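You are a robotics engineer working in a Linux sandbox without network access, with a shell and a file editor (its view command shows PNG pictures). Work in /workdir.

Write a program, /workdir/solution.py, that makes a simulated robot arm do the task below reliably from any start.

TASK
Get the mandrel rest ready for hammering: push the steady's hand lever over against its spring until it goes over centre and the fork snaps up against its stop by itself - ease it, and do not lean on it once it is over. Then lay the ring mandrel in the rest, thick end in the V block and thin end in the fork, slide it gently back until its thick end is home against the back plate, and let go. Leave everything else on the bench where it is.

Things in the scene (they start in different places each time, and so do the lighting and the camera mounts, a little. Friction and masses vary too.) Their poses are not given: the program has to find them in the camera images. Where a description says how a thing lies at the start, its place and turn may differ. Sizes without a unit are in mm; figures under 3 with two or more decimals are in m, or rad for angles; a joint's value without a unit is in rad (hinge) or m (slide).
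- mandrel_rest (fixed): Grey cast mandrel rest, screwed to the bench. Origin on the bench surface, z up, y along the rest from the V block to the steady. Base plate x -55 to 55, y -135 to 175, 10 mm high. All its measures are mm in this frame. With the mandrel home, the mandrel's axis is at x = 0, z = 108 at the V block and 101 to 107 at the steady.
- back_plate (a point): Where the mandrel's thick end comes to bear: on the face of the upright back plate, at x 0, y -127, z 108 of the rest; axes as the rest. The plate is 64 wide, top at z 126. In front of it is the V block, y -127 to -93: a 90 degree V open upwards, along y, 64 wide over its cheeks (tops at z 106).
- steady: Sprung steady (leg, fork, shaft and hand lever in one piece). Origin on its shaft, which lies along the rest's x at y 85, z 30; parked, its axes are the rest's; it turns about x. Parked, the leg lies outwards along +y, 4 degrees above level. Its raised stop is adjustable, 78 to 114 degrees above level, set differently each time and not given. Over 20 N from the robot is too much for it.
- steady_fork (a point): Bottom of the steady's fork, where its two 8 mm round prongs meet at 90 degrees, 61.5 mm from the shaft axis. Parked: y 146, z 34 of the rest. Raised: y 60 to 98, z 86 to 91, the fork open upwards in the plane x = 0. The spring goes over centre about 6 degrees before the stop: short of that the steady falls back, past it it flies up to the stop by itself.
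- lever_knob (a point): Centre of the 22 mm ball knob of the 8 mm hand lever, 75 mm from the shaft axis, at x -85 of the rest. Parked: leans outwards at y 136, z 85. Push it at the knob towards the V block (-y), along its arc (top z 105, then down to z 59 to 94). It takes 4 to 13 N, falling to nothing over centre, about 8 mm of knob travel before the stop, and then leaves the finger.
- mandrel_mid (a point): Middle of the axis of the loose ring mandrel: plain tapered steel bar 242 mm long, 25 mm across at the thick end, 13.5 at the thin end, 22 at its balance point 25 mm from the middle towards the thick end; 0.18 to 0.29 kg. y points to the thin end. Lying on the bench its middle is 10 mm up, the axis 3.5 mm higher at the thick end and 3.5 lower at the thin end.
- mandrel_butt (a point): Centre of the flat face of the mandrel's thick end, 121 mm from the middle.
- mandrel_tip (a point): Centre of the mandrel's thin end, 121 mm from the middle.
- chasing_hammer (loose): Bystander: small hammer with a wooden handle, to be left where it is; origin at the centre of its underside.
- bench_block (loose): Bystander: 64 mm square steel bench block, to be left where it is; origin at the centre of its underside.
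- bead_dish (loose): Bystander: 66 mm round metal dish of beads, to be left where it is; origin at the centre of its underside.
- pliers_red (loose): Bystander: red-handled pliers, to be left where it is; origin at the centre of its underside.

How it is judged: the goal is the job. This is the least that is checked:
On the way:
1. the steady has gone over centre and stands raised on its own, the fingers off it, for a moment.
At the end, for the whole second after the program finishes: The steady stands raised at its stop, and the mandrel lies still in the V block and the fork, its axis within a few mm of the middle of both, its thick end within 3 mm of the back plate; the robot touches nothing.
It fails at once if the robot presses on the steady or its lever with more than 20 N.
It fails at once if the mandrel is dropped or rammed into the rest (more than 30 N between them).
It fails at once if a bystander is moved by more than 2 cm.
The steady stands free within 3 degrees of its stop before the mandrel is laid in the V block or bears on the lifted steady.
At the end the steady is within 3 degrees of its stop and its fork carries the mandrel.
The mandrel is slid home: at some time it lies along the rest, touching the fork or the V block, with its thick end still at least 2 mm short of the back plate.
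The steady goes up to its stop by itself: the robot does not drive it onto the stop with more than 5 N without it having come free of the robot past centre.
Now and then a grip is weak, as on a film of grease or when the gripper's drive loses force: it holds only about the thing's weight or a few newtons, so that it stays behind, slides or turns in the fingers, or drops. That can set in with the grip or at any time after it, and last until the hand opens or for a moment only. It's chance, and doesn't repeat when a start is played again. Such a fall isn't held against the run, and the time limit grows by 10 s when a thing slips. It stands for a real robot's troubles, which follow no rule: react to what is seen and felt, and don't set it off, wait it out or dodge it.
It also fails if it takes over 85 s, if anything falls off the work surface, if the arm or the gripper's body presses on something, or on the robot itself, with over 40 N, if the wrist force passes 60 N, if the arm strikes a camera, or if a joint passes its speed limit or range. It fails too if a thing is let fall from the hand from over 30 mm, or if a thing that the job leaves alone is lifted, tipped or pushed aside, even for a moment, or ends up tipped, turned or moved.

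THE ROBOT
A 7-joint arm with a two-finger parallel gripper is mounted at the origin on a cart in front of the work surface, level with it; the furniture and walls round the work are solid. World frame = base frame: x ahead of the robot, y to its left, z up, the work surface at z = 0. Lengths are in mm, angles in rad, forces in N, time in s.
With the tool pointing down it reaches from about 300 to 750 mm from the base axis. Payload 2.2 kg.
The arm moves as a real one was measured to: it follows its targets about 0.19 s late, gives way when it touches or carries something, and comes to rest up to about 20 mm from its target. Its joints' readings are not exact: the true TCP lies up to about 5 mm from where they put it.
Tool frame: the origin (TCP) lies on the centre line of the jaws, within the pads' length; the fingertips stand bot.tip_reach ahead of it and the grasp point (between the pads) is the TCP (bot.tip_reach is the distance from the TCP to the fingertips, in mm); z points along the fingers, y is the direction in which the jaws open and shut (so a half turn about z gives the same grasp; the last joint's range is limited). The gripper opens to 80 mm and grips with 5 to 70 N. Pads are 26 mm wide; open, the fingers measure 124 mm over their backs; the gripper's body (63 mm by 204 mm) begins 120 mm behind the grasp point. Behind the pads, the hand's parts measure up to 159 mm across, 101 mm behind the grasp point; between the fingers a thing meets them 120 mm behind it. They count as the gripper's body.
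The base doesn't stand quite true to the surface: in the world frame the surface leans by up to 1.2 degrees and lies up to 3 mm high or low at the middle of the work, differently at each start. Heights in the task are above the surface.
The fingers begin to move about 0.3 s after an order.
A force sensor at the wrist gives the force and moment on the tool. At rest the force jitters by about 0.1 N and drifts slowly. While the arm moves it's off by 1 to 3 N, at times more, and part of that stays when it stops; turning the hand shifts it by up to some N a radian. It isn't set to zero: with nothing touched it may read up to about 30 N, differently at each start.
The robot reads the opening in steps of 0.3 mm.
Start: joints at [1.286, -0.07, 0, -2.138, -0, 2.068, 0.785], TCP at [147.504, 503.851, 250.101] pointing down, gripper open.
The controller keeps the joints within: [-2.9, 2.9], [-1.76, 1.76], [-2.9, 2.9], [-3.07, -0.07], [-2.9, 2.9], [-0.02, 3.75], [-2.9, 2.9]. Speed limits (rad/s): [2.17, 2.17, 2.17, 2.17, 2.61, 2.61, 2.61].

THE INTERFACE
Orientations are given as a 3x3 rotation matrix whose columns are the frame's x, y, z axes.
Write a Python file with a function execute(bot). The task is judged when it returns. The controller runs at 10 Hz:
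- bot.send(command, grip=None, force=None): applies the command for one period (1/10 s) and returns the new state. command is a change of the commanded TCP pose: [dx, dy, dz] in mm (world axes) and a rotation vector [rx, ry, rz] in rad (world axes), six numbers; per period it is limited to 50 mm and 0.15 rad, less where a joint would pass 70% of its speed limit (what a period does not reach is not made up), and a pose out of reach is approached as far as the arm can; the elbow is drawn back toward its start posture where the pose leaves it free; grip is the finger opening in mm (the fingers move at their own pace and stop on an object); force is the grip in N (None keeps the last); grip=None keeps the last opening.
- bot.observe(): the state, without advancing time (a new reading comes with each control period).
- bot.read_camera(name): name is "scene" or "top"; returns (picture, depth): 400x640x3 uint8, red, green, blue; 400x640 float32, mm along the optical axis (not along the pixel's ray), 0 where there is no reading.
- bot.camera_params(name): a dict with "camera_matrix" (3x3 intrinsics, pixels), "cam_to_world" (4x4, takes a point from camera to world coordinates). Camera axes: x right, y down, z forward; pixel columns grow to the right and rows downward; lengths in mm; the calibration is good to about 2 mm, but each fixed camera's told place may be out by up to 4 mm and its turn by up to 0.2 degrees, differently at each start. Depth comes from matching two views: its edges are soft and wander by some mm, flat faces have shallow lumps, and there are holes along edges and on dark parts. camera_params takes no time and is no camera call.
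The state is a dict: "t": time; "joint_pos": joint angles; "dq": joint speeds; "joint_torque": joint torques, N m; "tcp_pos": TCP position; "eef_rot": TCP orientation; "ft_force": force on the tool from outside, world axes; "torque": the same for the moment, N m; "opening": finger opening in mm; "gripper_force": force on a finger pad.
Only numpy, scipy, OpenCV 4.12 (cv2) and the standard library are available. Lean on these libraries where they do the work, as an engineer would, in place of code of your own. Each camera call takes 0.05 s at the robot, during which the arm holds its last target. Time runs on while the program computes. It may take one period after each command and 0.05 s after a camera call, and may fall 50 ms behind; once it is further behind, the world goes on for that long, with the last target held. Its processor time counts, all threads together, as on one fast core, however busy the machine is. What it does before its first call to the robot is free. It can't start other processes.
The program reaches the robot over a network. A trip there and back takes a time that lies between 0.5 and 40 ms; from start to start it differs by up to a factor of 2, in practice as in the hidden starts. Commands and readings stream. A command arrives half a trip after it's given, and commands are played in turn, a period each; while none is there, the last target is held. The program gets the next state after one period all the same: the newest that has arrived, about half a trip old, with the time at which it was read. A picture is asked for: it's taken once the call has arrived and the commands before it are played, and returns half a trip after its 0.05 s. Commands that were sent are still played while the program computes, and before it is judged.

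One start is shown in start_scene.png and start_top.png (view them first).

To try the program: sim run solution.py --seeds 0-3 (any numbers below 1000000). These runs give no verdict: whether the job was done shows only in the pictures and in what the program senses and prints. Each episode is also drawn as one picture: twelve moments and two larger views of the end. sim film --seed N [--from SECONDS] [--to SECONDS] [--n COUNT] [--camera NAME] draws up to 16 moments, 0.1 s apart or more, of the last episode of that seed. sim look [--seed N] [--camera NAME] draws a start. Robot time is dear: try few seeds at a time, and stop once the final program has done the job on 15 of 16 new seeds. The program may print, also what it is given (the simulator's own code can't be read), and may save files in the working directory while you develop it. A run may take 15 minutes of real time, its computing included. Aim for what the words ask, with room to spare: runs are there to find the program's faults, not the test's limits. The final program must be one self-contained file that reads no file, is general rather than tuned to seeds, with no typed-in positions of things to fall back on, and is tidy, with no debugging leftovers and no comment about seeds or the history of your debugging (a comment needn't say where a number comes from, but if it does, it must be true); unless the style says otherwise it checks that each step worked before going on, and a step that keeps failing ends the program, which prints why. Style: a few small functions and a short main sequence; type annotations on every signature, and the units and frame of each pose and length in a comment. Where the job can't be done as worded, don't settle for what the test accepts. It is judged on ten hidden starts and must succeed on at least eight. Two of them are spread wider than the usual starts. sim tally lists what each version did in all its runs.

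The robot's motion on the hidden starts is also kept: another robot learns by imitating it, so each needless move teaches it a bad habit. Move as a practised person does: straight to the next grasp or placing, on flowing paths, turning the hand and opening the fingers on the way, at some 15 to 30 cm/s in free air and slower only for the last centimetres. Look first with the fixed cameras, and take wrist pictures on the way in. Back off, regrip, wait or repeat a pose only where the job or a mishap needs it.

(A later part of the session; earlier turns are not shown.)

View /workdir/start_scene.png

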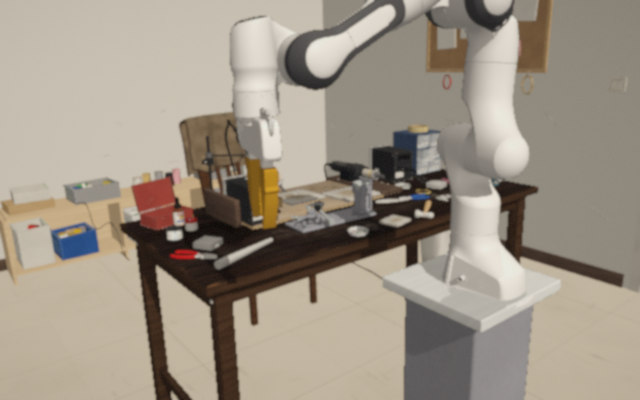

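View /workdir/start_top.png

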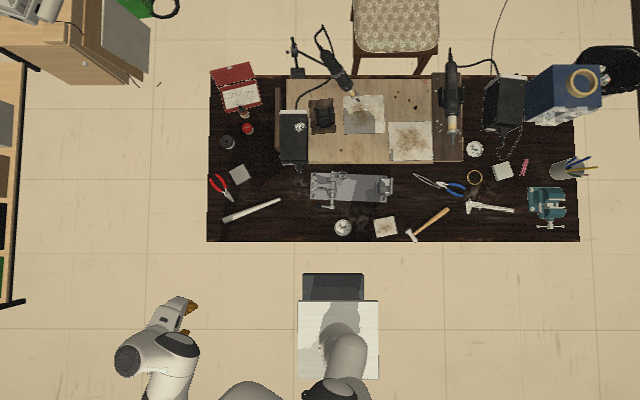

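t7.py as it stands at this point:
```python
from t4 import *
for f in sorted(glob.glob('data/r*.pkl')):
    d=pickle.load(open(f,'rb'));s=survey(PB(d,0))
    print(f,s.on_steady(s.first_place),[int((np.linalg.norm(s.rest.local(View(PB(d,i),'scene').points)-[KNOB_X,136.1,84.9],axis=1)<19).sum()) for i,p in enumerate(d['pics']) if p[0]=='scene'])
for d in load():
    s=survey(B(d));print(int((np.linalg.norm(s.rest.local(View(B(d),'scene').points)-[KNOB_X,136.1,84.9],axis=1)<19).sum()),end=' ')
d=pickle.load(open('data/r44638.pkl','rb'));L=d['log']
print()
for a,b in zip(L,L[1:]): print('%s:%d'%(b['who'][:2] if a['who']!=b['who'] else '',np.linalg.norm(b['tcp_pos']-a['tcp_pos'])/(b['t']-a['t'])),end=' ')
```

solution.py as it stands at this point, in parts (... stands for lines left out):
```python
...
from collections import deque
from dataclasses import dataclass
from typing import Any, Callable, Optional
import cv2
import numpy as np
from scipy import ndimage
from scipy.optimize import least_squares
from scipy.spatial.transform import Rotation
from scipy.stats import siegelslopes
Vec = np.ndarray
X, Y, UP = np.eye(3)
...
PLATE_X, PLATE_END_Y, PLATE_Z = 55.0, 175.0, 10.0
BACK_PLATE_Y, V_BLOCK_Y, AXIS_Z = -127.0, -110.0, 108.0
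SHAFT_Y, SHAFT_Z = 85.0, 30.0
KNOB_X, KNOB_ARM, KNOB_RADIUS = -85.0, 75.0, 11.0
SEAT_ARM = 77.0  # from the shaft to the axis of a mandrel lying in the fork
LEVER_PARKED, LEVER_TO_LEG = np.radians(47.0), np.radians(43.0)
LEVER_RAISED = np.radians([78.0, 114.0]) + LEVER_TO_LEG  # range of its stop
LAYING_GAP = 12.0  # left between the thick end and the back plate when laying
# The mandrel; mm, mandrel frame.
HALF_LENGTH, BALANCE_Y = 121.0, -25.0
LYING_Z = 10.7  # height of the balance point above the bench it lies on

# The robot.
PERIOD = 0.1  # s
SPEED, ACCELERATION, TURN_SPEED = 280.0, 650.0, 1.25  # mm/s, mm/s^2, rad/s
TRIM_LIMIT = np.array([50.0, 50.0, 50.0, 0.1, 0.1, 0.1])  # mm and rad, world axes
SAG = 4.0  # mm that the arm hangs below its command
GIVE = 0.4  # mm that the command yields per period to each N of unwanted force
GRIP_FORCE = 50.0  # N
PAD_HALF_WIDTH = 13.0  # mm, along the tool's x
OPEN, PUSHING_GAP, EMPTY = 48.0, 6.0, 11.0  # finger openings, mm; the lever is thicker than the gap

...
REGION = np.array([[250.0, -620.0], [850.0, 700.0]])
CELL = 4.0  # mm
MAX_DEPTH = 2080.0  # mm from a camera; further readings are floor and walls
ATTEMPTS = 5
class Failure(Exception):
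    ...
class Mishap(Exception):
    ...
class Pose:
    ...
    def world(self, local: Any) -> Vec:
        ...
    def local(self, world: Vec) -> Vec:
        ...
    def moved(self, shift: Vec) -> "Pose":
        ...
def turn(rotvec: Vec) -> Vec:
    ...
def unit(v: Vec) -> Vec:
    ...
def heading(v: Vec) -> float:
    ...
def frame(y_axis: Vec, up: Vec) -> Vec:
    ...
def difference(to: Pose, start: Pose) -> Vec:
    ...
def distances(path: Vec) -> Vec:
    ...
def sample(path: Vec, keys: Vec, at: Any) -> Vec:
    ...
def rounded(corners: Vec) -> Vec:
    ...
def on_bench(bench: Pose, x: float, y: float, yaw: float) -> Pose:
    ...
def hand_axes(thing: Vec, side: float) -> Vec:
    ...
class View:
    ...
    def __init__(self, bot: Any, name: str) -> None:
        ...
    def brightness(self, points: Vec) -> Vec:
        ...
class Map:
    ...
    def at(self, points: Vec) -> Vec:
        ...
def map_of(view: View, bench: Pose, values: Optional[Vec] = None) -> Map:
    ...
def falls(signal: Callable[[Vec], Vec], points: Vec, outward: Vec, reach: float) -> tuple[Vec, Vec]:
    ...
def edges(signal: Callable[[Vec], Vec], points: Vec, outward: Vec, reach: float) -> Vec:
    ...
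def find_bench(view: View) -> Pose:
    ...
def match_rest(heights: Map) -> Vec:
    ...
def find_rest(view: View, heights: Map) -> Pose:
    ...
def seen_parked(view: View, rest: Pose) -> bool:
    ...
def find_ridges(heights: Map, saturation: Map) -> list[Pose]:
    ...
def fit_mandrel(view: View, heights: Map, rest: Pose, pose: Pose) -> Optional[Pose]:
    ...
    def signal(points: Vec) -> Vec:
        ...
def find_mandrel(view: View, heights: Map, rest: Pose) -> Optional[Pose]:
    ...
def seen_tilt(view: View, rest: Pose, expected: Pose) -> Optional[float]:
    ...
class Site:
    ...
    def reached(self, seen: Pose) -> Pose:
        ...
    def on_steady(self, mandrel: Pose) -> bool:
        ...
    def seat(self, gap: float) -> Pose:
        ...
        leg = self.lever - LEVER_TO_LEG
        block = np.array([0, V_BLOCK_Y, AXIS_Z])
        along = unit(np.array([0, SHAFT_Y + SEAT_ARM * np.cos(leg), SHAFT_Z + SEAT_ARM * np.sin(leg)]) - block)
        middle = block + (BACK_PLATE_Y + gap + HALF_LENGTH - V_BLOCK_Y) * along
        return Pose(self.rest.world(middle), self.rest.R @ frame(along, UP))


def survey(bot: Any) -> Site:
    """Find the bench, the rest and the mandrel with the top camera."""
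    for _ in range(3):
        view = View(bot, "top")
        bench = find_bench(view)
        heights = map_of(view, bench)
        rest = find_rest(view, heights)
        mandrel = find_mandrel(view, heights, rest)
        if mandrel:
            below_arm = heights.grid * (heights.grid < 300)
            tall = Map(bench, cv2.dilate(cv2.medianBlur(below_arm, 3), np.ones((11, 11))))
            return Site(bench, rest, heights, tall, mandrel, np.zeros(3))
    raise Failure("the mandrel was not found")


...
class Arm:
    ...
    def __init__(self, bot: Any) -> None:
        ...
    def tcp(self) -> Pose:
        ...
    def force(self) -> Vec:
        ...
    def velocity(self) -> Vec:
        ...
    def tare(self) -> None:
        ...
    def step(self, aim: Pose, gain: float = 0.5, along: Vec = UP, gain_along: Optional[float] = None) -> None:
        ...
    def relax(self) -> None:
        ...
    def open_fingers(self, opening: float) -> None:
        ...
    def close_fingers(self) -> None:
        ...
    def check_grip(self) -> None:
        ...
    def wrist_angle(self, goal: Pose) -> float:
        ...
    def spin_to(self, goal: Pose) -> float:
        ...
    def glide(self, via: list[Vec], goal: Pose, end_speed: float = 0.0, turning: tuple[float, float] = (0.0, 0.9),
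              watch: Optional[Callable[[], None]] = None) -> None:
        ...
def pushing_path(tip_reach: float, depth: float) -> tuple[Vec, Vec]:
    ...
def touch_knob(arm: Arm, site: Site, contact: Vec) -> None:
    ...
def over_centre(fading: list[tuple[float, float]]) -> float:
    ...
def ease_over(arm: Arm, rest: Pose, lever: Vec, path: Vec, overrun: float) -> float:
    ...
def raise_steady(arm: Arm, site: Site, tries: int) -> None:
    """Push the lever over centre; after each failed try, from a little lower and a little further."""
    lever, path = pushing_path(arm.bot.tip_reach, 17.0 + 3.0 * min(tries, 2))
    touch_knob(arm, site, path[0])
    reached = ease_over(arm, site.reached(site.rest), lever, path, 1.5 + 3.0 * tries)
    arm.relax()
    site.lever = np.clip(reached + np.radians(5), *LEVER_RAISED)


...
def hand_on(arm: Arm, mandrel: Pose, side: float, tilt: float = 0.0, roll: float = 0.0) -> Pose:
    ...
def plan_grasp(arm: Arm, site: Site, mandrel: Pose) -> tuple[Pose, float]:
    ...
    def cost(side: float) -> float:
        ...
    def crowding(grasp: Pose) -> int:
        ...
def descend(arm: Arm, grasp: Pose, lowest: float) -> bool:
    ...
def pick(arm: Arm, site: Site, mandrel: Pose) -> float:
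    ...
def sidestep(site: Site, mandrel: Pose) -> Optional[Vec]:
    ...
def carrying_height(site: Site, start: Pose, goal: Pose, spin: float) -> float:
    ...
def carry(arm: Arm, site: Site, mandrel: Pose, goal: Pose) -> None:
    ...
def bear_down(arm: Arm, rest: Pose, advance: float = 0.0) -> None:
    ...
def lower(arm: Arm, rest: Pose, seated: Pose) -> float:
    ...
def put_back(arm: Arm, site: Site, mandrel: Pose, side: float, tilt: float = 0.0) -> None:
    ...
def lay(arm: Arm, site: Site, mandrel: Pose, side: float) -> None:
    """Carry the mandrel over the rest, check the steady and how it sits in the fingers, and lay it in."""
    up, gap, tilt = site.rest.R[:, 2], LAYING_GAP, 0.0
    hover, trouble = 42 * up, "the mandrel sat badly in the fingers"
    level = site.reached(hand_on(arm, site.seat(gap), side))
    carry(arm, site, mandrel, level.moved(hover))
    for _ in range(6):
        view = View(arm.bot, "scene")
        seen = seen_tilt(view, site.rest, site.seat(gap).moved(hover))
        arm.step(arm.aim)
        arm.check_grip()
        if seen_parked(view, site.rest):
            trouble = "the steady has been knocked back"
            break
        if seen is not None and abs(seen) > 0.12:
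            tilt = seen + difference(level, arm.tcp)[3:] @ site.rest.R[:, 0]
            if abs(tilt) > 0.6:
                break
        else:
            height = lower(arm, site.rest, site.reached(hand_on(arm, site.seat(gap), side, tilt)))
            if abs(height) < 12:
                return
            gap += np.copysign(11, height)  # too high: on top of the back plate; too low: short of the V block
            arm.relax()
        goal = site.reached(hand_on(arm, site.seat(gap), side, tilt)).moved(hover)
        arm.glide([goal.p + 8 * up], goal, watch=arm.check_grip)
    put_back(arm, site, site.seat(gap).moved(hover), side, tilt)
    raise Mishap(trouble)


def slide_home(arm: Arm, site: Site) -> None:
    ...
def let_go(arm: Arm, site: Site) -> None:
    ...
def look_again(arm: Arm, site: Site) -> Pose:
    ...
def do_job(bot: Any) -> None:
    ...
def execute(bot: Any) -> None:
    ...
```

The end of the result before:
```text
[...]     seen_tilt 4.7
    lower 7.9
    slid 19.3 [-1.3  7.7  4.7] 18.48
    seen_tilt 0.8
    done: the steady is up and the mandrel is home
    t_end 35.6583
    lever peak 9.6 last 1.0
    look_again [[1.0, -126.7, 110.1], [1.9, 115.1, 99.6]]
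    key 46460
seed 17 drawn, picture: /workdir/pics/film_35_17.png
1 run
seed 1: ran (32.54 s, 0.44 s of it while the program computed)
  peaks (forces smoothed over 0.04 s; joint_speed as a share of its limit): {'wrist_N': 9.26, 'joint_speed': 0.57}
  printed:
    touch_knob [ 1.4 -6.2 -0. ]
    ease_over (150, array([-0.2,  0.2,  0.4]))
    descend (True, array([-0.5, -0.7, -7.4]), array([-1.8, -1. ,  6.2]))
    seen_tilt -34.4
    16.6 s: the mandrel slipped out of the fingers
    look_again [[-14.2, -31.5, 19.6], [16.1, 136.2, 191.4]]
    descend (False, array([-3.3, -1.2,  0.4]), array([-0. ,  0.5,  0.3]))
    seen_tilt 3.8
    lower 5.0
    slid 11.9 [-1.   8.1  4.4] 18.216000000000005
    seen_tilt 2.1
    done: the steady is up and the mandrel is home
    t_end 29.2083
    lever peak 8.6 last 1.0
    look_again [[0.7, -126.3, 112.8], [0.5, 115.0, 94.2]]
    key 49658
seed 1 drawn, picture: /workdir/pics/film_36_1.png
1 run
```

```bash
cd /workdir; python3 - <<'E'
s=open('solution.py').read()
def rep(a,b):
    global s
    assert s.count(a)==1,(s.count(a),a)
    s=s.replace(a,b)
rep('''    carry(arm, site, mandrel, level.moved(hover))
''','''    gripped = arm.state["opening"]
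    carry(arm, site, mandrel, level.moved(hover))
    widened = arm.state["opening"] - gripped
    if abs(widened) > 0.7 and arm.state["gripper_force"] > 0.9 * GRIP_FORCE:  # it has slid along its taper
        gap -= np.clip(widened / TAPER, -20, 20)
''')
rep('LYING_Z = ','TAPER = 0.06  # mm of diameter per mm of length, roughly\nLYING_Z = ')
rep('''< 4:
                return
            if travel''','''< 4:
                print(f"the mandrel met the back plate after sliding {travel:.0f} mm")
                return
            if travel''')
rep('''    site.lever = np.clip(reached + np.radians(5), *LEVER_RAISED)
''','''    site.lever = np.clip(reached + np.radians(5), *LEVER_RAISED)
    print(f"the lever went over at {np.degrees(reached):.0f} degrees; {np.linalg.norm(arm.force):.1f} N left on the fingers")
''')
open('solution.py','w').write(s)
import pickle,glob
for f in glob.glob('data/r*.pkl'):
    L=[s for s in pickle.load(open(f,'rb'))['log'] if s['who'] in('glide<carry','lower<lay','bear_down<slide_home') and s['grip']==0]
    if L:print(f,round(min(s['gripper_force'] for s in L)),end='; ')
E
awk 'length>120{print FILENAME": "FNR}' solution.py; sed -n '/- moving/,$p' solution.py
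```

```text
data/r45774.pkl 50; data/r49161.pkl 50; data/r43611.pkl 0; data/r48908.pkl 0; data/r46460.pkl 5; data/r44521.pkl 50; data/r46213.pkl 50; data/r44012.pkl 0; data/r45226.pkl 50; data/r48088.pkl 0; data/r44638.pkl 50; data/r47799.pkl 50; data/r44950.pkl 50; data/r43583.pkl 5; data/r47163.pkl 50; data/r45290.pkl 50; data/r46443.pkl 50; data/r49658.pkl 0; solution.py: 610
# ---------------------------------------------------------------- moving

class Arm:
    """Streams TCP poses, trimming the commands so that the soft arm gets to where it is aimed."""

    def __init__(self, bot: Any) -> None:
        self.bot = bot
        self.state = bot.observe()
        self.aim = self.tcp
        self.trim = np.append(SAG * UP, np.zeros(3))  # command less aim; mm and rotation vector
        self.sent = deque([self.tcp.moved(SAG * UP)] * 3, maxlen=3)  # the arm follows two periods late
        self.stride = np.zeros(3)  # the aim's last move; mm, world axes
        self.states = deque([self.state] * 3, maxlen=3)
        self.zero = self.state["ft_force"]
        self.opening = self.state["opening"]  # as ordered; mm

    @property
    def tcp(self) -> Pose:
        return Pose(self.state["tcp_pos"], self.state["eef_rot"])

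    @property
    def force(self) -> Vec:
        """Force on the tool since the last tare; N, world axes."""
        return self.state["ft_force"] - self.zero

    @property
    def velocity(self) -> Vec:
        """The TCP's, over the last two periods; mm/s, world axes."""
        return (self.states[-1]["tcp_pos"] - self.states[0]["tcp_pos"]) / (2 * PERIOD)

    def tare(self) -> None:
        self.zero = np.mean([state["ft_force"] for state in self.states], axis=0)

    def step(self, aim: Pose, gain: float = 0.5, along: Vec = UP, gain_along: Optional[float] = None) -> None:
        """Aim at a pose for one period.

        gain is how fast the trim follows the arm's shortfall from its commands; gain_along takes
        its place in the world direction along.
        """
        error = difference(self.sent[0], self.tcp) - self.trim
        self.trim += gain * error
        if gain_along is not None:
            self.trim[:3] += (gain_along - gain) * (error[:3] @ along) * along
        self.trim = np.clip(self.trim, -TRIM_LIMIT, TRIM_LIMIT)
        target = Pose(aim.p + self.trim[:3], turn(self.trim[3:]) @ aim.R)
        self.state = self.bot.send(difference(target, self.sent[-1]), grip=self.opening, force=GRIP_FORCE)
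        self.aim, self.stride = aim, aim.p - self.aim.p
        self.sent.append(target)
        self.states.append(self.state)

    def relax(self) -> None:
        """Stop pressing: aim at where the TCP is."""
        self.aim = Pose(self.tcp.p, self.aim.R)
        self.trim[:3] = SAG * UP
        self.sent[0] = self.sent[1] = Pose(self.aim.p + SAG * UP, self.sent[-1].R)

    def open_fingers(self, opening: float) -> None:
        """Stay put until the fingers are clear of what they held; opening in mm."""
        self.opening = opening
        for _ in range(10):
            self.step(self.aim, 0.0)
            if self.state["opening"] > 28:
                return
        raise Failure("the fingers do not open")

    def close_fingers(self) -> None:
        """Stay put until the fingers hold the mandrel; a grip that feels weak is taken again."""
        for _ in range(3):
            self.opening = 0.0
            for _ in range(12):
                self.step(self.aim, 0.2, gain_along=0.0)
                before, now = self.states[-2]["opening"], self.state["opening"]
                if now < 30 and abs(now - before) < 1:
                    break
            if not EMPTY < self.state["opening"] < 30:
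                raise Mishap("the fingers did not close on the mandrel")
            if self.state["gripper_force"] > 0.4 * GRIP_FORCE:
                return
            print("the grip is weak; taking it again")
            self.open_fingers(36.0)
        raise Mishap("the grip stays weak")

    def check_grip(self) -> None:
        if self.state["opening"] < EMPTY:
            raise Mishap("the mandrel slipped out of the fingers")

    def wrist_angle(self, goal: Pose) -> float:
        """The last joint's angle at a goal with the tool pointing down; within half a turn of 0."""
        now = self.tcp
        angle = (self.state["joint_pos"][6] + heading(goal.p) - heading(now.p)
                 - heading(goal.R[:, 1]) + heading(now.R[:, 1]))
        return (angle + np.pi) % (2 * np.pi) - np.pi

    def spin_to(self, goal: Pose) -> float:
        """The turn about the vertical that reaches a goal within the last joint's range."""
        return self.state["joint_pos"][6] - self.wrist_angle(goal) + heading(goal.p) - heading(self.tcp.p)

    def glide(self, via: list[Vec], goal: Pose, end_speed: float = 0.0, turning: tuple[float, float] = (0.0, 0.9),
              watch: Optional[Callable[[], None]] = None) -> None:
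        """Flow past the via points to the goal, turning the hand over the given share of the way.

        end_speed is in mm/s; watch is called each period.
        """
        start = self.aim
        path = rounded(np.array([start.p, *via, goal.p]))
        way = distances(path)
        spin = self.spin_to(goal)
        tilt = Rotation.from_matrix(goal.R @ (turn(spin * UP) @ start.R).T).as_rotvec()
        share = ndimage.gaussian_filter1d(np.interp(way / way[-1], turning, [0, 1]), 6.0, mode="nearest")
        share = (share - share[0]) / (share[-1] - share[0])
        turn_rate = np.gradient(share, way) * (abs(spin) + np.linalg.norm(tilt))
        bend = np.linalg.norm(np.gradient(np.gradient(path, way, axis=0), way, axis=0), axis=1)
        limit = np.minimum(SPEED, np.minimum(TURN_SPEED / (turn_rate + 1e-9), np.sqrt(1200 / (bend + 1e-9))))
        limit[0] = min(np.linalg.norm(self.stride) / PERIOD, 60.0)
        limit[-1] = end_speed
        ahead = way - way[:, None]
        speed = np.sqrt((limit ** 2 + ACCELERATION * np.where(ahead > 0, ahead, -2 * ahead)).min(1))
        times = np.append(0, np.cumsum(2 * np.diff(way) / (speed[1:] + speed[:-1])))
        for t in np.linspace(0, times[-1], int(np.ceil(times[-1] / PERIOD)) + 1)[1:]:
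            u = np.interp(t, times, share)
            self.step(Pose(sample(path, times, t), turn(u * tilt) @ turn(u * spin * UP) @ start.R),
                      0.5, unit(self.stride), 0.35 if np.linalg.norm(self.stride) < 7 else 0.06)
            if watch:
                watch()


# ---------------------------------------------------------------- the steady

def pushing_path(tip_reach: float, depth: float) -> tuple[Vec, Vec]:
    """Lever angles, and the TCP (mm, rest frame) at each while upright fingers push the knob.

    The fingertips start depth mm below the knob's centre. The knob rolls down the fingers'
    side until it reaches their tips, which then ride round the shaft with it.
    """
    lever = np.arange(LEVER_PARKED, np.radians(170), 0.005)
    beyond = lever - LEVER_PARKED - depth / KNOB_RADIUS
    riding = np.maximum(beyond, 0)
    y = SHAFT_Y + KNOB_ARM * np.cos(lever) + KNOB_RADIUS * np.cos(riding) + PAD_HALF_WIDTH
    z = SHAFT_Z + KNOB_ARM * np.sin(lever) + KNOB_RADIUS * (np.sin(riding) + beyond - riding) + tip_reach
    return lever, np.column_stack([np.full(len(y), KNOB_X), y, z])


def touch_knob(arm: Arm, site: Site, contact: Vec) -> None:
    """Come up to the parked knob, expected with the TCP at contact (rest frame); note where it is felt."""
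    rest = site.reached(site.rest)
    inward = -rest.R[:, 1]
    ready = Pose(rest.world(contact + 18 * Y), hand_axes(rest.R, 1))
    via = [ready.p - 50 * inward + 12 * UP]
    if rest.local(arm.aim.p)[1] < contact[1] + 60:
        via.insert(0, via[0] + 110 * UP)
    arm.opening = PUSHING_GAP
    arm.glide(via, ready, end_speed=35, turning=(0.0, 0.7))
    arm.tare()
    free, felt = [arm.state["ft_force"]] * 2, None
    for _ in range(15):
        arm.step(arm.aim.moved(3 * inward))
        beyond = contact[1] - rest.local(arm.tcp.p)[1]  # mm
        if -arm.force @ inward < 1.5 or beyond < -14:
            free.append(arm.state["ft_force"])
            arm.zero, felt = np.median(free[-6:-1], axis=0), None
        elif felt is None:
            felt = beyond
        else:
            site.offset = site.offset + felt * inward
            return
    raise Mishap("the fingers did not find the lever's knob")


def over_centre(fading: list[tuple[float, float]]) -> float:
    """Where along the path (mm) the lever's force comes to nothing, from its falling (mm, N) readings."""
    way, force = np.array(fading[-4:]).T
    slope = max((force[0] - force[-1]) / max(way[-1] - way[0], 1.0), 0.08)
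    return way[-1] + np.clip(force[-1] / slope, -3, 6)


def ease_over(arm: Arm, rest: Pose, lever: Vec, path: Vec, overrun: float) -> float:
    """Follow the knob's arc (path, rest frame) to overrun mm past where its force dies away.

    Returns the lever angle that the fingers have reached.
    """
    path = rest.world(path)
    way = distances(path)
    aimed, peak, level, fading = 6.0, 1.0, 0.0, []  # mm along the path; N; N; (mm, N)
    for _ in range(120):
        i = np.linalg.norm(path - arm.tcp.p, axis=1).argmin()
        climb = np.clip(np.pi / 2 - lever[i], np.radians(-40), np.radians(12))
        along = rest.R @ [0, -np.cos(climb), np.sin(climb)]
        push = -arm.force @ along
        if np.linalg.norm(arm.force) > 17:
            raise Mishap("the lever is too stiff")
        if lever[i] < np.radians(95):
            if lever[i] > np.radians(62) and push < 0.25 * peak:
                raise Mishap("the fingers slipped off the knob")
            level = peak = max(peak, push)
        elif push < level:
            arm.trim[:3] -= 1.5 * (level - push) * along  # unwind the soft arm as the load falls
            level = push
        if level < 0.6 * peak:
            if push > level + 1.3 and level < 0.25 * peak:
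                return lever[i]  # the lever has flown ahead and is met again at its stop
            if not fading or 0.25 < fading[-1][1] > push + 0.1:
                fading.append((way[i], push))
            if level < max(0.15 * peak, 1.0) and way[i] >= over_centre(fading) + overrun:
                return lever[i]
        if i == len(way) - 1:
            return lever[i]
        aimed = min(aimed + PERIOD * (13 + 32 * min(level / peak, 1) ** 2), way[i] + 14)
        if push > 1.5:
            arm.trim[:3] += GIVE * (arm.force + push * along)
        arm.step(Pose(sample(path, way, aimed), arm.aim.R), 0.16, along, 0.6)
    raise Mishap("the lever does not go over")


def raise_steady(arm: Arm, site: Site, tries: int) -> None:
    """Push the lever over centre; after each failed try, from a little lower and a little further."""
    lever, path = pushing_path(arm.bot.tip_reach, 17.0 + 3.0 * min(tries, 2))
    touch_knob(arm, site, path[0])
    reached = ease_over(arm, site.reached(site.rest), lever, path, 1.5 + 3.0 * tries)
    arm.relax()
    site.lever = np.clip(reached + np.radians(5), *LEVER_RAISED)
    print(f"the lever went over at {np.degrees(reached):.0f} degrees; {np.linalg.norm(arm.force):.1f} N left on the fingers")


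# ---------------------------------------------------------------- the mandrel

def hand_on(arm: Arm, mandrel: Pose, side: float, tilt: float = 0.0, roll: float = 0.0) -> Pose:
    """The TCP that holds a mandrel at its balance point.

    tilt is how far the mandrel has turned in the fingers; roll leans the hand about its axis.
    """
    axes = mandrel.R @ turn(-tilt * X) @ turn(roll * Y)
    return Pose(mandrel.world(BALANCE_Y * Y) + (arm.bot.tip_reach - LYING_Z) * axes[:, 2], hand_axes(axes, side))


def plan_grasp(arm: Arm, site: Site, mandrel: Pose) -> tuple[Pose, float]:
    """The TCP and side that keep the gripper's body clear and need least turning, there and at the rest."""
    body = np.array([(x, y, -120.0) for x in (-25, 25) for y in range(-100, 101, 20)])  # mm, tool frame
    laid = Pose(site.rest.world(AXIS_Z * UP), site.rest.R)

    def cost(side: float) -> float:
        angles = [arm.state["joint_pos"][6], *(arm.wrist_angle(hand_on(arm, m, side)) for m in (mandrel, laid))]
        return np.abs(np.diff(angles)).sum() + 100 * max(np.abs(angles).max() - 2.65, 0)

    def crowding(grasp: Pose) -> int:
        points = grasp.world(body)
        return np.count_nonzero(site.bench.local(points)[:, 2] < site.tall.at(points))

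    side = min((1.0, -1.0), key=cost)
    grasps = [hand_on(arm, mandrel, side, roll=roll) for roll in (0.0, 0.1, -0.1, 0.2, -0.2)]
    return site.reached(min(grasps, key=crowding)), side


def descend(arm: Arm, grasp: Pose, lowest: float) -> bool:
    """Go down along the fingers until the TCP is lowest mm above the grasp; True if they touch first."""
    back = -grasp.R[:, 2]
    arm.tare()
    for _ in range(40):
        stride = np.clip(0.25 * (arm.aim.p - grasp.p) @ back, 2.4, 5.5)
        off_centre = abs(grasp.local(arm.tcp.p)[1]) > 4
        arm.step(arm.aim.moved(-(1.5 if off_centre else stride) * back), 0.5, back, 0.0)
        height = (arm.tcp.p - grasp.p) @ back
        if arm.force @ back > (4.5 if height > 15 else 2.8):
            return True
        if height > 15:
            arm.tare()
        elif height < lowest:
            break
    return False


def pick(arm: Arm, site: Site, mandrel: Pose) -> float:
    """Grip the mandrel where it lies, checking on the steady meanwhile. Returns the hand's side."""
    grasp, side = plan_grasp(arm, site, mandrel)
    back, up = -grasp.R[:, 2], site.bench.R[:, 2]
    height = site.bench.local(mandrel.p)[2]
    on_the_bench = height < 15
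    clear = arm.aim.p + max(170 - site.bench.local(arm.aim.p)[2], 1) * up
    above = grasp.p + max(135 - height, 60) * back
    arm.opening = OPEN
    arm.glide([clear + 20 * unit(above - clear), above], grasp.moved(30 * back), end_speed=55, turning=(0.15, 0.7))
    touched = descend(arm, grasp, -15.0 if on_the_bench else 1.5)
    early = (arm.tcp.p - grasp.p) @ up  # mm
    arm.aim, arm.trim[2] = grasp.moved((early + (2 if touched else -2)) * up), SAG
    arm.opening = 0.0
    arm.step(arm.aim, 0.0)
    if site.lever and seen_parked(View(arm.bot, "top"), site.rest):  # while the fingers start to move
        raise Mishap("the steady did not stay up")
    arm.close_fingers()
    if touched and on_the_bench:
        site.offset = site.offset + early * up
    return side


def sidestep(site: Site, mandrel: Pose) -> Optional[Vec]:
    """A move (mm, world axes) that takes the mandrel out from under what overhangs it, if anything does."""
    near = np.array([(x, y, 0.0) for x in range(-16, 17, 4) for y in range(-124, 125, 4)])  # mandrel frame
    points = mandrel.world(near)
    rise = site.heights.at(points) - site.bench.local(points)[:, 2]
    over = (rise > 32) & (rise < 200)
    if over.sum() < 5:
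        return None
    away = -np.copysign(30.0, near[over, 0].mean())
    return away * mandrel.R[:, 0] + np.clip(np.median(rise[over]) - 42, 5, 30) * UP


def carrying_height(site: Site, start: Pose, goal: Pose, spin: float) -> float:
    """The TCP's height above the bench (mm) at which the swinging mandrel clears everything."""
    along = np.outer(np.arange(-HALF_LENGTH, HALF_LENGTH + 1, 20) - BALANCE_Y, start.R[:, 1])
    swept = [start.p + f * (goal.p - start.p) + along @ turn(np.clip(f + lead, 0, 1) * spin * UP).T
             for f in np.linspace(0, 1, 20) for lead in (0, 0.15, 0.3)]
    return max(site.tall.at(np.array(swept)).max() + 42, 165.0)


def carry(arm: Arm, site: Site, mandrel: Pose, goal: Pose) -> None:
    """Lift the mandrel from where it lay and bring the TCP to the goal, over everything between."""
    bench, up = site.bench, site.bench.R[:, 2]
    if (step := sidestep(site, mandrel)) is not None:
        arm.glide([arm.aim.p + step[2] * UP], arm.aim.moved(step), end_speed=40, watch=arm.check_grip)
    height = carrying_height(site, Pose(arm.aim.p, mandrel.R), goal, arm.spin_to(goal))
    via = [p + max(height - bench.local(p)[2], 10) * up for p in (arm.aim.p, goal.p)]
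    way = distances(np.array([arm.aim.p, *via, goal.p]))
    arm.glide(via, goal, turning=(0.6 * way[1] / way[-1], 0.82), watch=arm.check_grip)


def bear_down(arm: Arm, rest: Pose, advance: float = 0.0) -> None:
    """One period of settling the mandrel into both Vs, with little more than its weight.

    advance is a move along the rest's y, in mm.
    """
    sideways, _, support = arm.force @ rest.R
    arm.step(arm.aim.moved(rest.R @ [GIVE * sideways, advance, 1.2 * GIVE * (support - 3.4)]), 0.0)
    arm.check_grip()


def lower(arm: Arm, rest: Pose, seated: Pose) -> float:
    """Lower the mandrel until the rest carries it; returns the TCP's height (mm) above seated."""
    up = rest.R[:, 2]
    arm.tare()
    while arm.force @ up < 1.4 and (height := (arm.aim.p - seated.p) @ up) > -22:
        arm.step(arm.aim.moved(-np.clip(0.2 * height, 2.2, 6.0) * up), 0.5, up, 0.0)
        arm.check_grip()
    for _ in range(35):
        height = (arm.tcp.p - seated.p) @ up
        if height < -16 or (arm.force @ up > 2.6 and abs(arm.velocity @ up) < 4):
            break
        bear_down(arm, rest)
    return height


def put_back(arm: Arm, site: Site, mandrel: Pose, side: float, tilt: float = 0.0) -> None:
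    """Take the held mandrel from its pose back to the free place where it first lay, and set it down."""
    spot = site.reached(hand_on(arm, site.first_place, side, np.clip(tilt, -0.6, 0.6)))
    carry(arm, site, mandrel, spot.moved((150 if tilt else 50) * UP))
    arm.tare()
    while arm.force[2] < 12 and arm.aim.p[2] > spot.p[2] - 4:
        arm.step(arm.aim.moved(-(6 if arm.force[2] < 2 else 3) * UP), 0.3, gain_along=0.0)
    arm.relax()


def lay(arm: Arm, site: Site, mandrel: Pose, side: float) -> None:
    """Carry the mandrel over the rest, check the steady and how it sits in the fingers, and lay it in."""
    up, gap, tilt = site.rest.R[:, 2], LAYING_GAP, 0.0
    hover, trouble = 42 * up, "the mandrel sat badly in the fingers"
    level = site.reached(hand_on(arm, site.seat(gap), side))
    gripped = arm.state["opening"]
    carry(arm, site, mandrel, level.moved(hover))
    widened = arm.state["opening"] - gripped
    if abs(widened) > 0.7 and arm.state["gripper_force"] > 0.9 * GRIP_FORCE:  # it has slid along its taper
        gap -= np.clip(widened / TAPER, -20, 20)
    for _ in range(6):
        view = View(arm.bot, "scene")
        seen = seen_tilt(view, site.rest, site.seat(gap).moved(hover))
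        arm.step(arm.aim)
        arm.check_grip()
        if seen_parked(view, site.rest):
            trouble = "the steady has been knocked back"
            break
        if seen is not None and abs(seen) > 0.12:
            tilt = seen + difference(level, arm.tcp)[3:] @ site.rest.R[:, 0]
            if abs(tilt) > 0.6:
                break
        else:
            height = lower(arm, site.rest, site.reached(hand_on(arm, site.seat(gap), side, tilt)))
            if abs(height) < 12:
                return
            gap += np.copysign(11, height)  # too high: on top of the back plate; too low: short of the V block
            arm.relax()
        goal = site.reached(hand_on(arm, site.seat(gap), side, tilt)).moved(hover)
        arm.glide([goal.p + 8 * up], goal, watch=arm.check_grip)
    put_back(arm, site, site.seat(gap).moved(hover), side, tilt)
    raise Mishap(trouble)


def slide_home(arm: Arm, site: Site) -> None:
    """Slide the mandrel back until the back plate stops it; take a new grip if the fingers slide instead."""
    rest = site.rest
    for _ in range(3):
        start, advance = arm.tcp.p, -7.0  # the first advance takes up the arm's give
        for _ in range(45):
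            bear_down(arm, rest, advance)
            advance = -2.0
            travel = (start - arm.tcp.p) @ rest.R[:, 1]
            if arm.force @ rest.R[:, 1] > 7.5 and np.linalg.norm(arm.velocity) < 4:
                print(f"the mandrel met the back plate after sliding {travel:.0f} mm")
                return
            if travel > LAYING_GAP + 20:
                break
        print("the fingers slid on the mandrel; taking a new grip")
        arm.relax()
        arm.open_fingers(36.0)
        arm.glide([], Pose(start, arm.aim.R))
        arm.close_fingers()
    raise Mishap("the mandrel does not come home")


def let_go(arm: Arm, site: Site) -> None:
    """Open the fingers, lift them clear and check that the mandrel stays in the rest."""
    arm.relax()
    arm.aim = arm.aim.moved(-4 * site.rest.R[:, 1])
    arm.open_fingers(OPEN)
    arm.glide([], arm.aim.moved(65 * UP))
    tilt = seen_tilt(View(arm.bot, "scene"), site.rest, site.seat(0.0))
    if tilt is None or abs(tilt) > 0.12:
        raise Mishap("the mandrel did not stay in the rest")


def look_again(arm: Arm, site: Site) -> Pose:
    """Draw the hand back out of the top camera's view; find the steady, and the mandrel once it lies still."""
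    arm.relax()
    if arm.opening == 0 and arm.state["opening"] > EMPTY:
        arm.open_fingers(OPEN)
    here = arm.aim.p
    aside = Pose(np.array([REGION[0, 0] + 60, here[1], 220.0]), frame(arm.aim.R[:, 1] * [1, 1, 0], -UP))
    arm.glide([np.array([*here[:2], max(here[2] + 10, 200.0)])], aside, turning=(0.3, 1.0))
    before = None
    for _ in range(12):
        arm.step(arm.aim)
        view = View(arm.bot, "top")
        site.lever = None if seen_parked(view, site.rest) else site.lever or LEVER_RAISED.mean()
        site.heights = map_of(view, site.bench)
        mandrel = find_mandrel(view, site.heights, site.rest)
        if mandrel and before and np.abs(difference(mandrel, before) / [2, 2, 4, 0.06, 0.06, 0.02]).max() < 1:
            return mandrel
        before = mandrel
    raise Failure("the mandrel was not found again")


# ---------------------------------------------------------------- the job

def do_job(bot: Any) -> None:
    site = survey(bot)
    arm = Arm(bot)
    pushes = 0
    for attempt in range(ATTEMPTS):
        mandrel = look_again(arm, site) if attempt else site.first_place
        try:
            if site.lever is None:
                if site.on_steady(mandrel):
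                    put_back(arm, site, mandrel, pick(arm, site, mandrel))
                    raise Mishap("the mandrel had to be taken off the parked steady")
                pushes += 1
                raise_steady(arm, site, pushes - 1)
            side = pick(arm, site, mandrel)
            lay(arm, site, mandrel, side)
            slide_home(arm, site)
            let_go(arm, site)
            return
        except Mishap as mishap:
            print(f"{arm.state['t']:.1f} s: {mishap}")
    raise Failure(f"still not done after {ATTEMPTS} attempts")


def execute(bot: Any) -> None:
    try:
        do_job(bot)
        print("done: the steady is up and the mandrel is home")
    except Failure as failure:
        print(f"giving up: {failure}")
```

```bash
cd /workdir; python3 - <<'E'
s=open('solution.py').read()
def rep(a,b):
    global s
    assert s.count(a)==1,(s.count(a),a)
    s=s.replace(a,b)
rep('''    print(f"the lever went over at {np.degrees(reached):.0f} degrees; {np.linalg.norm(arm.force):.1f} N left on the fingers")''',
'''    print(f"the lever is over at {np.degrees(reached):.0f} degrees, {np.linalg.norm(arm.force):.1f} N on the fingers")''')
rep('np.sqrt(1200 / (bend','np.sqrt(CORNERING / (bend')
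rep('TRIM_LIMIT = ','CORNERING = 1200.0  # mm/s^2 across the path\nTRIM_LIMIT = ')
rep('''goal: Pose) -> None:
    """Lift the mandrel from where it lay and bring the TCP to the goal, over everything between."""''','''goal: Pose, droop: float = 0.0) -> None:
    """Lift the mandrel from its pose and bring the TCP to the goal, over everything between.

    droop is how far (mm) an end of the mandrel hangs below the fingers.
    """''')
rep('height = carrying_height(site, Pose','height = droop + carrying_height(site, Pose')
rep('''    carry(arm, site, mandrel, spot.moved((150 if tilt else 50) * UP))
''','''    droop = (HALF_LENGTH - BALANCE_Y) * abs(np.sin(tilt))
    carry(arm, site, mandrel, spot.moved((50 + droop) * UP), droop)
''')
i=s.index('def survey(');j=s.index('# ------',i)
s=s[:i]+'''def read_site(view: View) -> Site:
    """Find the bench, the rest and the mandrel in a view from above."""
    bench = find_bench(view)
    heights = map_of(view, bench)
    rest = find_rest(view, heights)
    mandrel = find_mandrel(view, heights, rest)
    if mandrel is None:
        raise Failure("the mandrel was not found")
    below_arm = heights.grid * (heights.grid < 300)
    tall = Map(bench, cv2.dilate(cv2.medianBlur(below_arm, 3), np.ones((11, 11))))
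    return Site(bench, rest, heights, tall, mandrel, np.zeros(3))


def survey(bot: Any) -> Site:
    """The site as the top camera shows it; a picture that cannot be read is taken again."""
    for _ in range(3):
        try:
            return read_site(View(bot, "top"))
        except Failure as failure:
            print(f"{failure}; looking again")
    return read_site(View(bot, "top"))


'''+s[j:]
open('solution.py','w').write(s)
E
awk 'length>120{print FILENAME": "FNR}' solution.py; sim run solution.py --seeds 200,203,204,205,217,220,221,222
```

```text
seed 200: ran (20.02 s, 0.08 s of it while the program computed)
  peaks (forces smoothed over 0.04 s; joint_speed as a share of its limit): {'wrist_N': 8.39, 'joint_speed': 0.35}
  printed:
    the lever is over at 135 degrees, 0.5 N on the fingers
    the mandrel met the back plate after sliding 14 mm
    done: the steady is up and the mandrel is home
seed 203: ran (27.72 s, 0.2 s of it while the program computed)
  peaks (forces smoothed over 0.04 s; joint_speed as a share of its limit): {'wrist_N': 8.55, 'joint_speed': 0.39}
  printed:
    the lever is over at 119 degrees, 0.2 N on the fingers
    12.5 s: the mandrel slipped out of the fingers
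    the mandrel met the back plate after sliding 19 mm
    done: the steady is up and the mandrel is home
seed 204: ran (20.72 s, 0.08 s of it while the program computed)
  peaks (forces smoothed over 0.04 s; joint_speed as a share of its limit): {'wrist_N': 7.64, 'joint_speed': 0.45}
  printed:
    the lever is over at 132 degrees, 0.4 N on the fingers
    the mandrel met the back plate after sliding 14 mm
    done: the steady is up and the mandrel is home
seed 205: ran (23.12 s, 0.08 s of it while the program computed)
  peaks (forces smoothed over 0.04 s; joint_speed as a share of its limit): {'wrist_N': 8.65, 'joint_speed': 0.46}
  printed:
    the lever is over at 143 degrees, 0.6 N on the fingers
    the mandrel met the back plate after sliding 15 mm
    done: the steady is up and the mandrel is home
seed 217: ran (21.2 s, 0.07 s of it while the program computed)
  peaks (forces smoothed over 0.04 s; joint_speed as a share of its limit): {'wrist_N': 7.69, 'joint_speed': 0.42}
  printed:
    the lever is over at 131 degrees, 0.2 N on the fingers
    the mandrel met the back plate after sliding 12 mm
    done: the steady is up and the mandrel is home
seed 220: ran (21.81 s, 0.07 s of it while the program computed)
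  peaks (forces smoothed over 0.04 s; joint_speed as a share of its limit): {'wrist_N': 9.75, 'joint_speed': 0.27}
  printed:
    the lever is over at 154 degrees, 0.2 N on the fingers
    the mandrel met the back plate after sliding 17 mm
    done: the steady is up and the mandrel is home
seed 221: ran (19.72 s, 0.07 s of it while the program computed)
  peaks (forces smoothed over 0.04 s; joint_speed as a share of its limit): {'wrist_N': 8.69, 'joint_speed': 0.57}
  printed:
    the lever is over at 123 degrees, 0.3 N on the fingers
    the mandrel met the back plate after sliding 14 mm
    done: the steady is up and the mandrel is home
seed 222: ran (19.32 s, 0.08 s of it while the program computed)
  peaks (forces smoothed over 0.04 s; joint_speed as a share of its limit): {'wrist_N': 8.53, 'joint_speed': 0.27}
  printed:
    the lever is over at 119 degrees, 0.5 N on the fingers
    the mandrel met the back plate after sliding 14 mm
    done: the steady is up and the mandrel is home
seed 200 drawn, picture: /workdir/pics/film_44_200.png
seed 203 drawn, picture: /workdir/pics/film_44_203.png
seed 204 drawn, picture: /workdir/pics/film_44_204.png
seed 205 drawn, picture: /workdir/pics/film_44_205.png
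seed 217 drawn, picture: /workdir/pics/film_44_217.png
seed 220 drawn, picture: /workdir/pics/film_44_220.png
seed 221 drawn, picture: /workdir/pics/film_44_221.png
seed 222 drawn, picture: /workdir/pics/film_44_222.png
8 run
```

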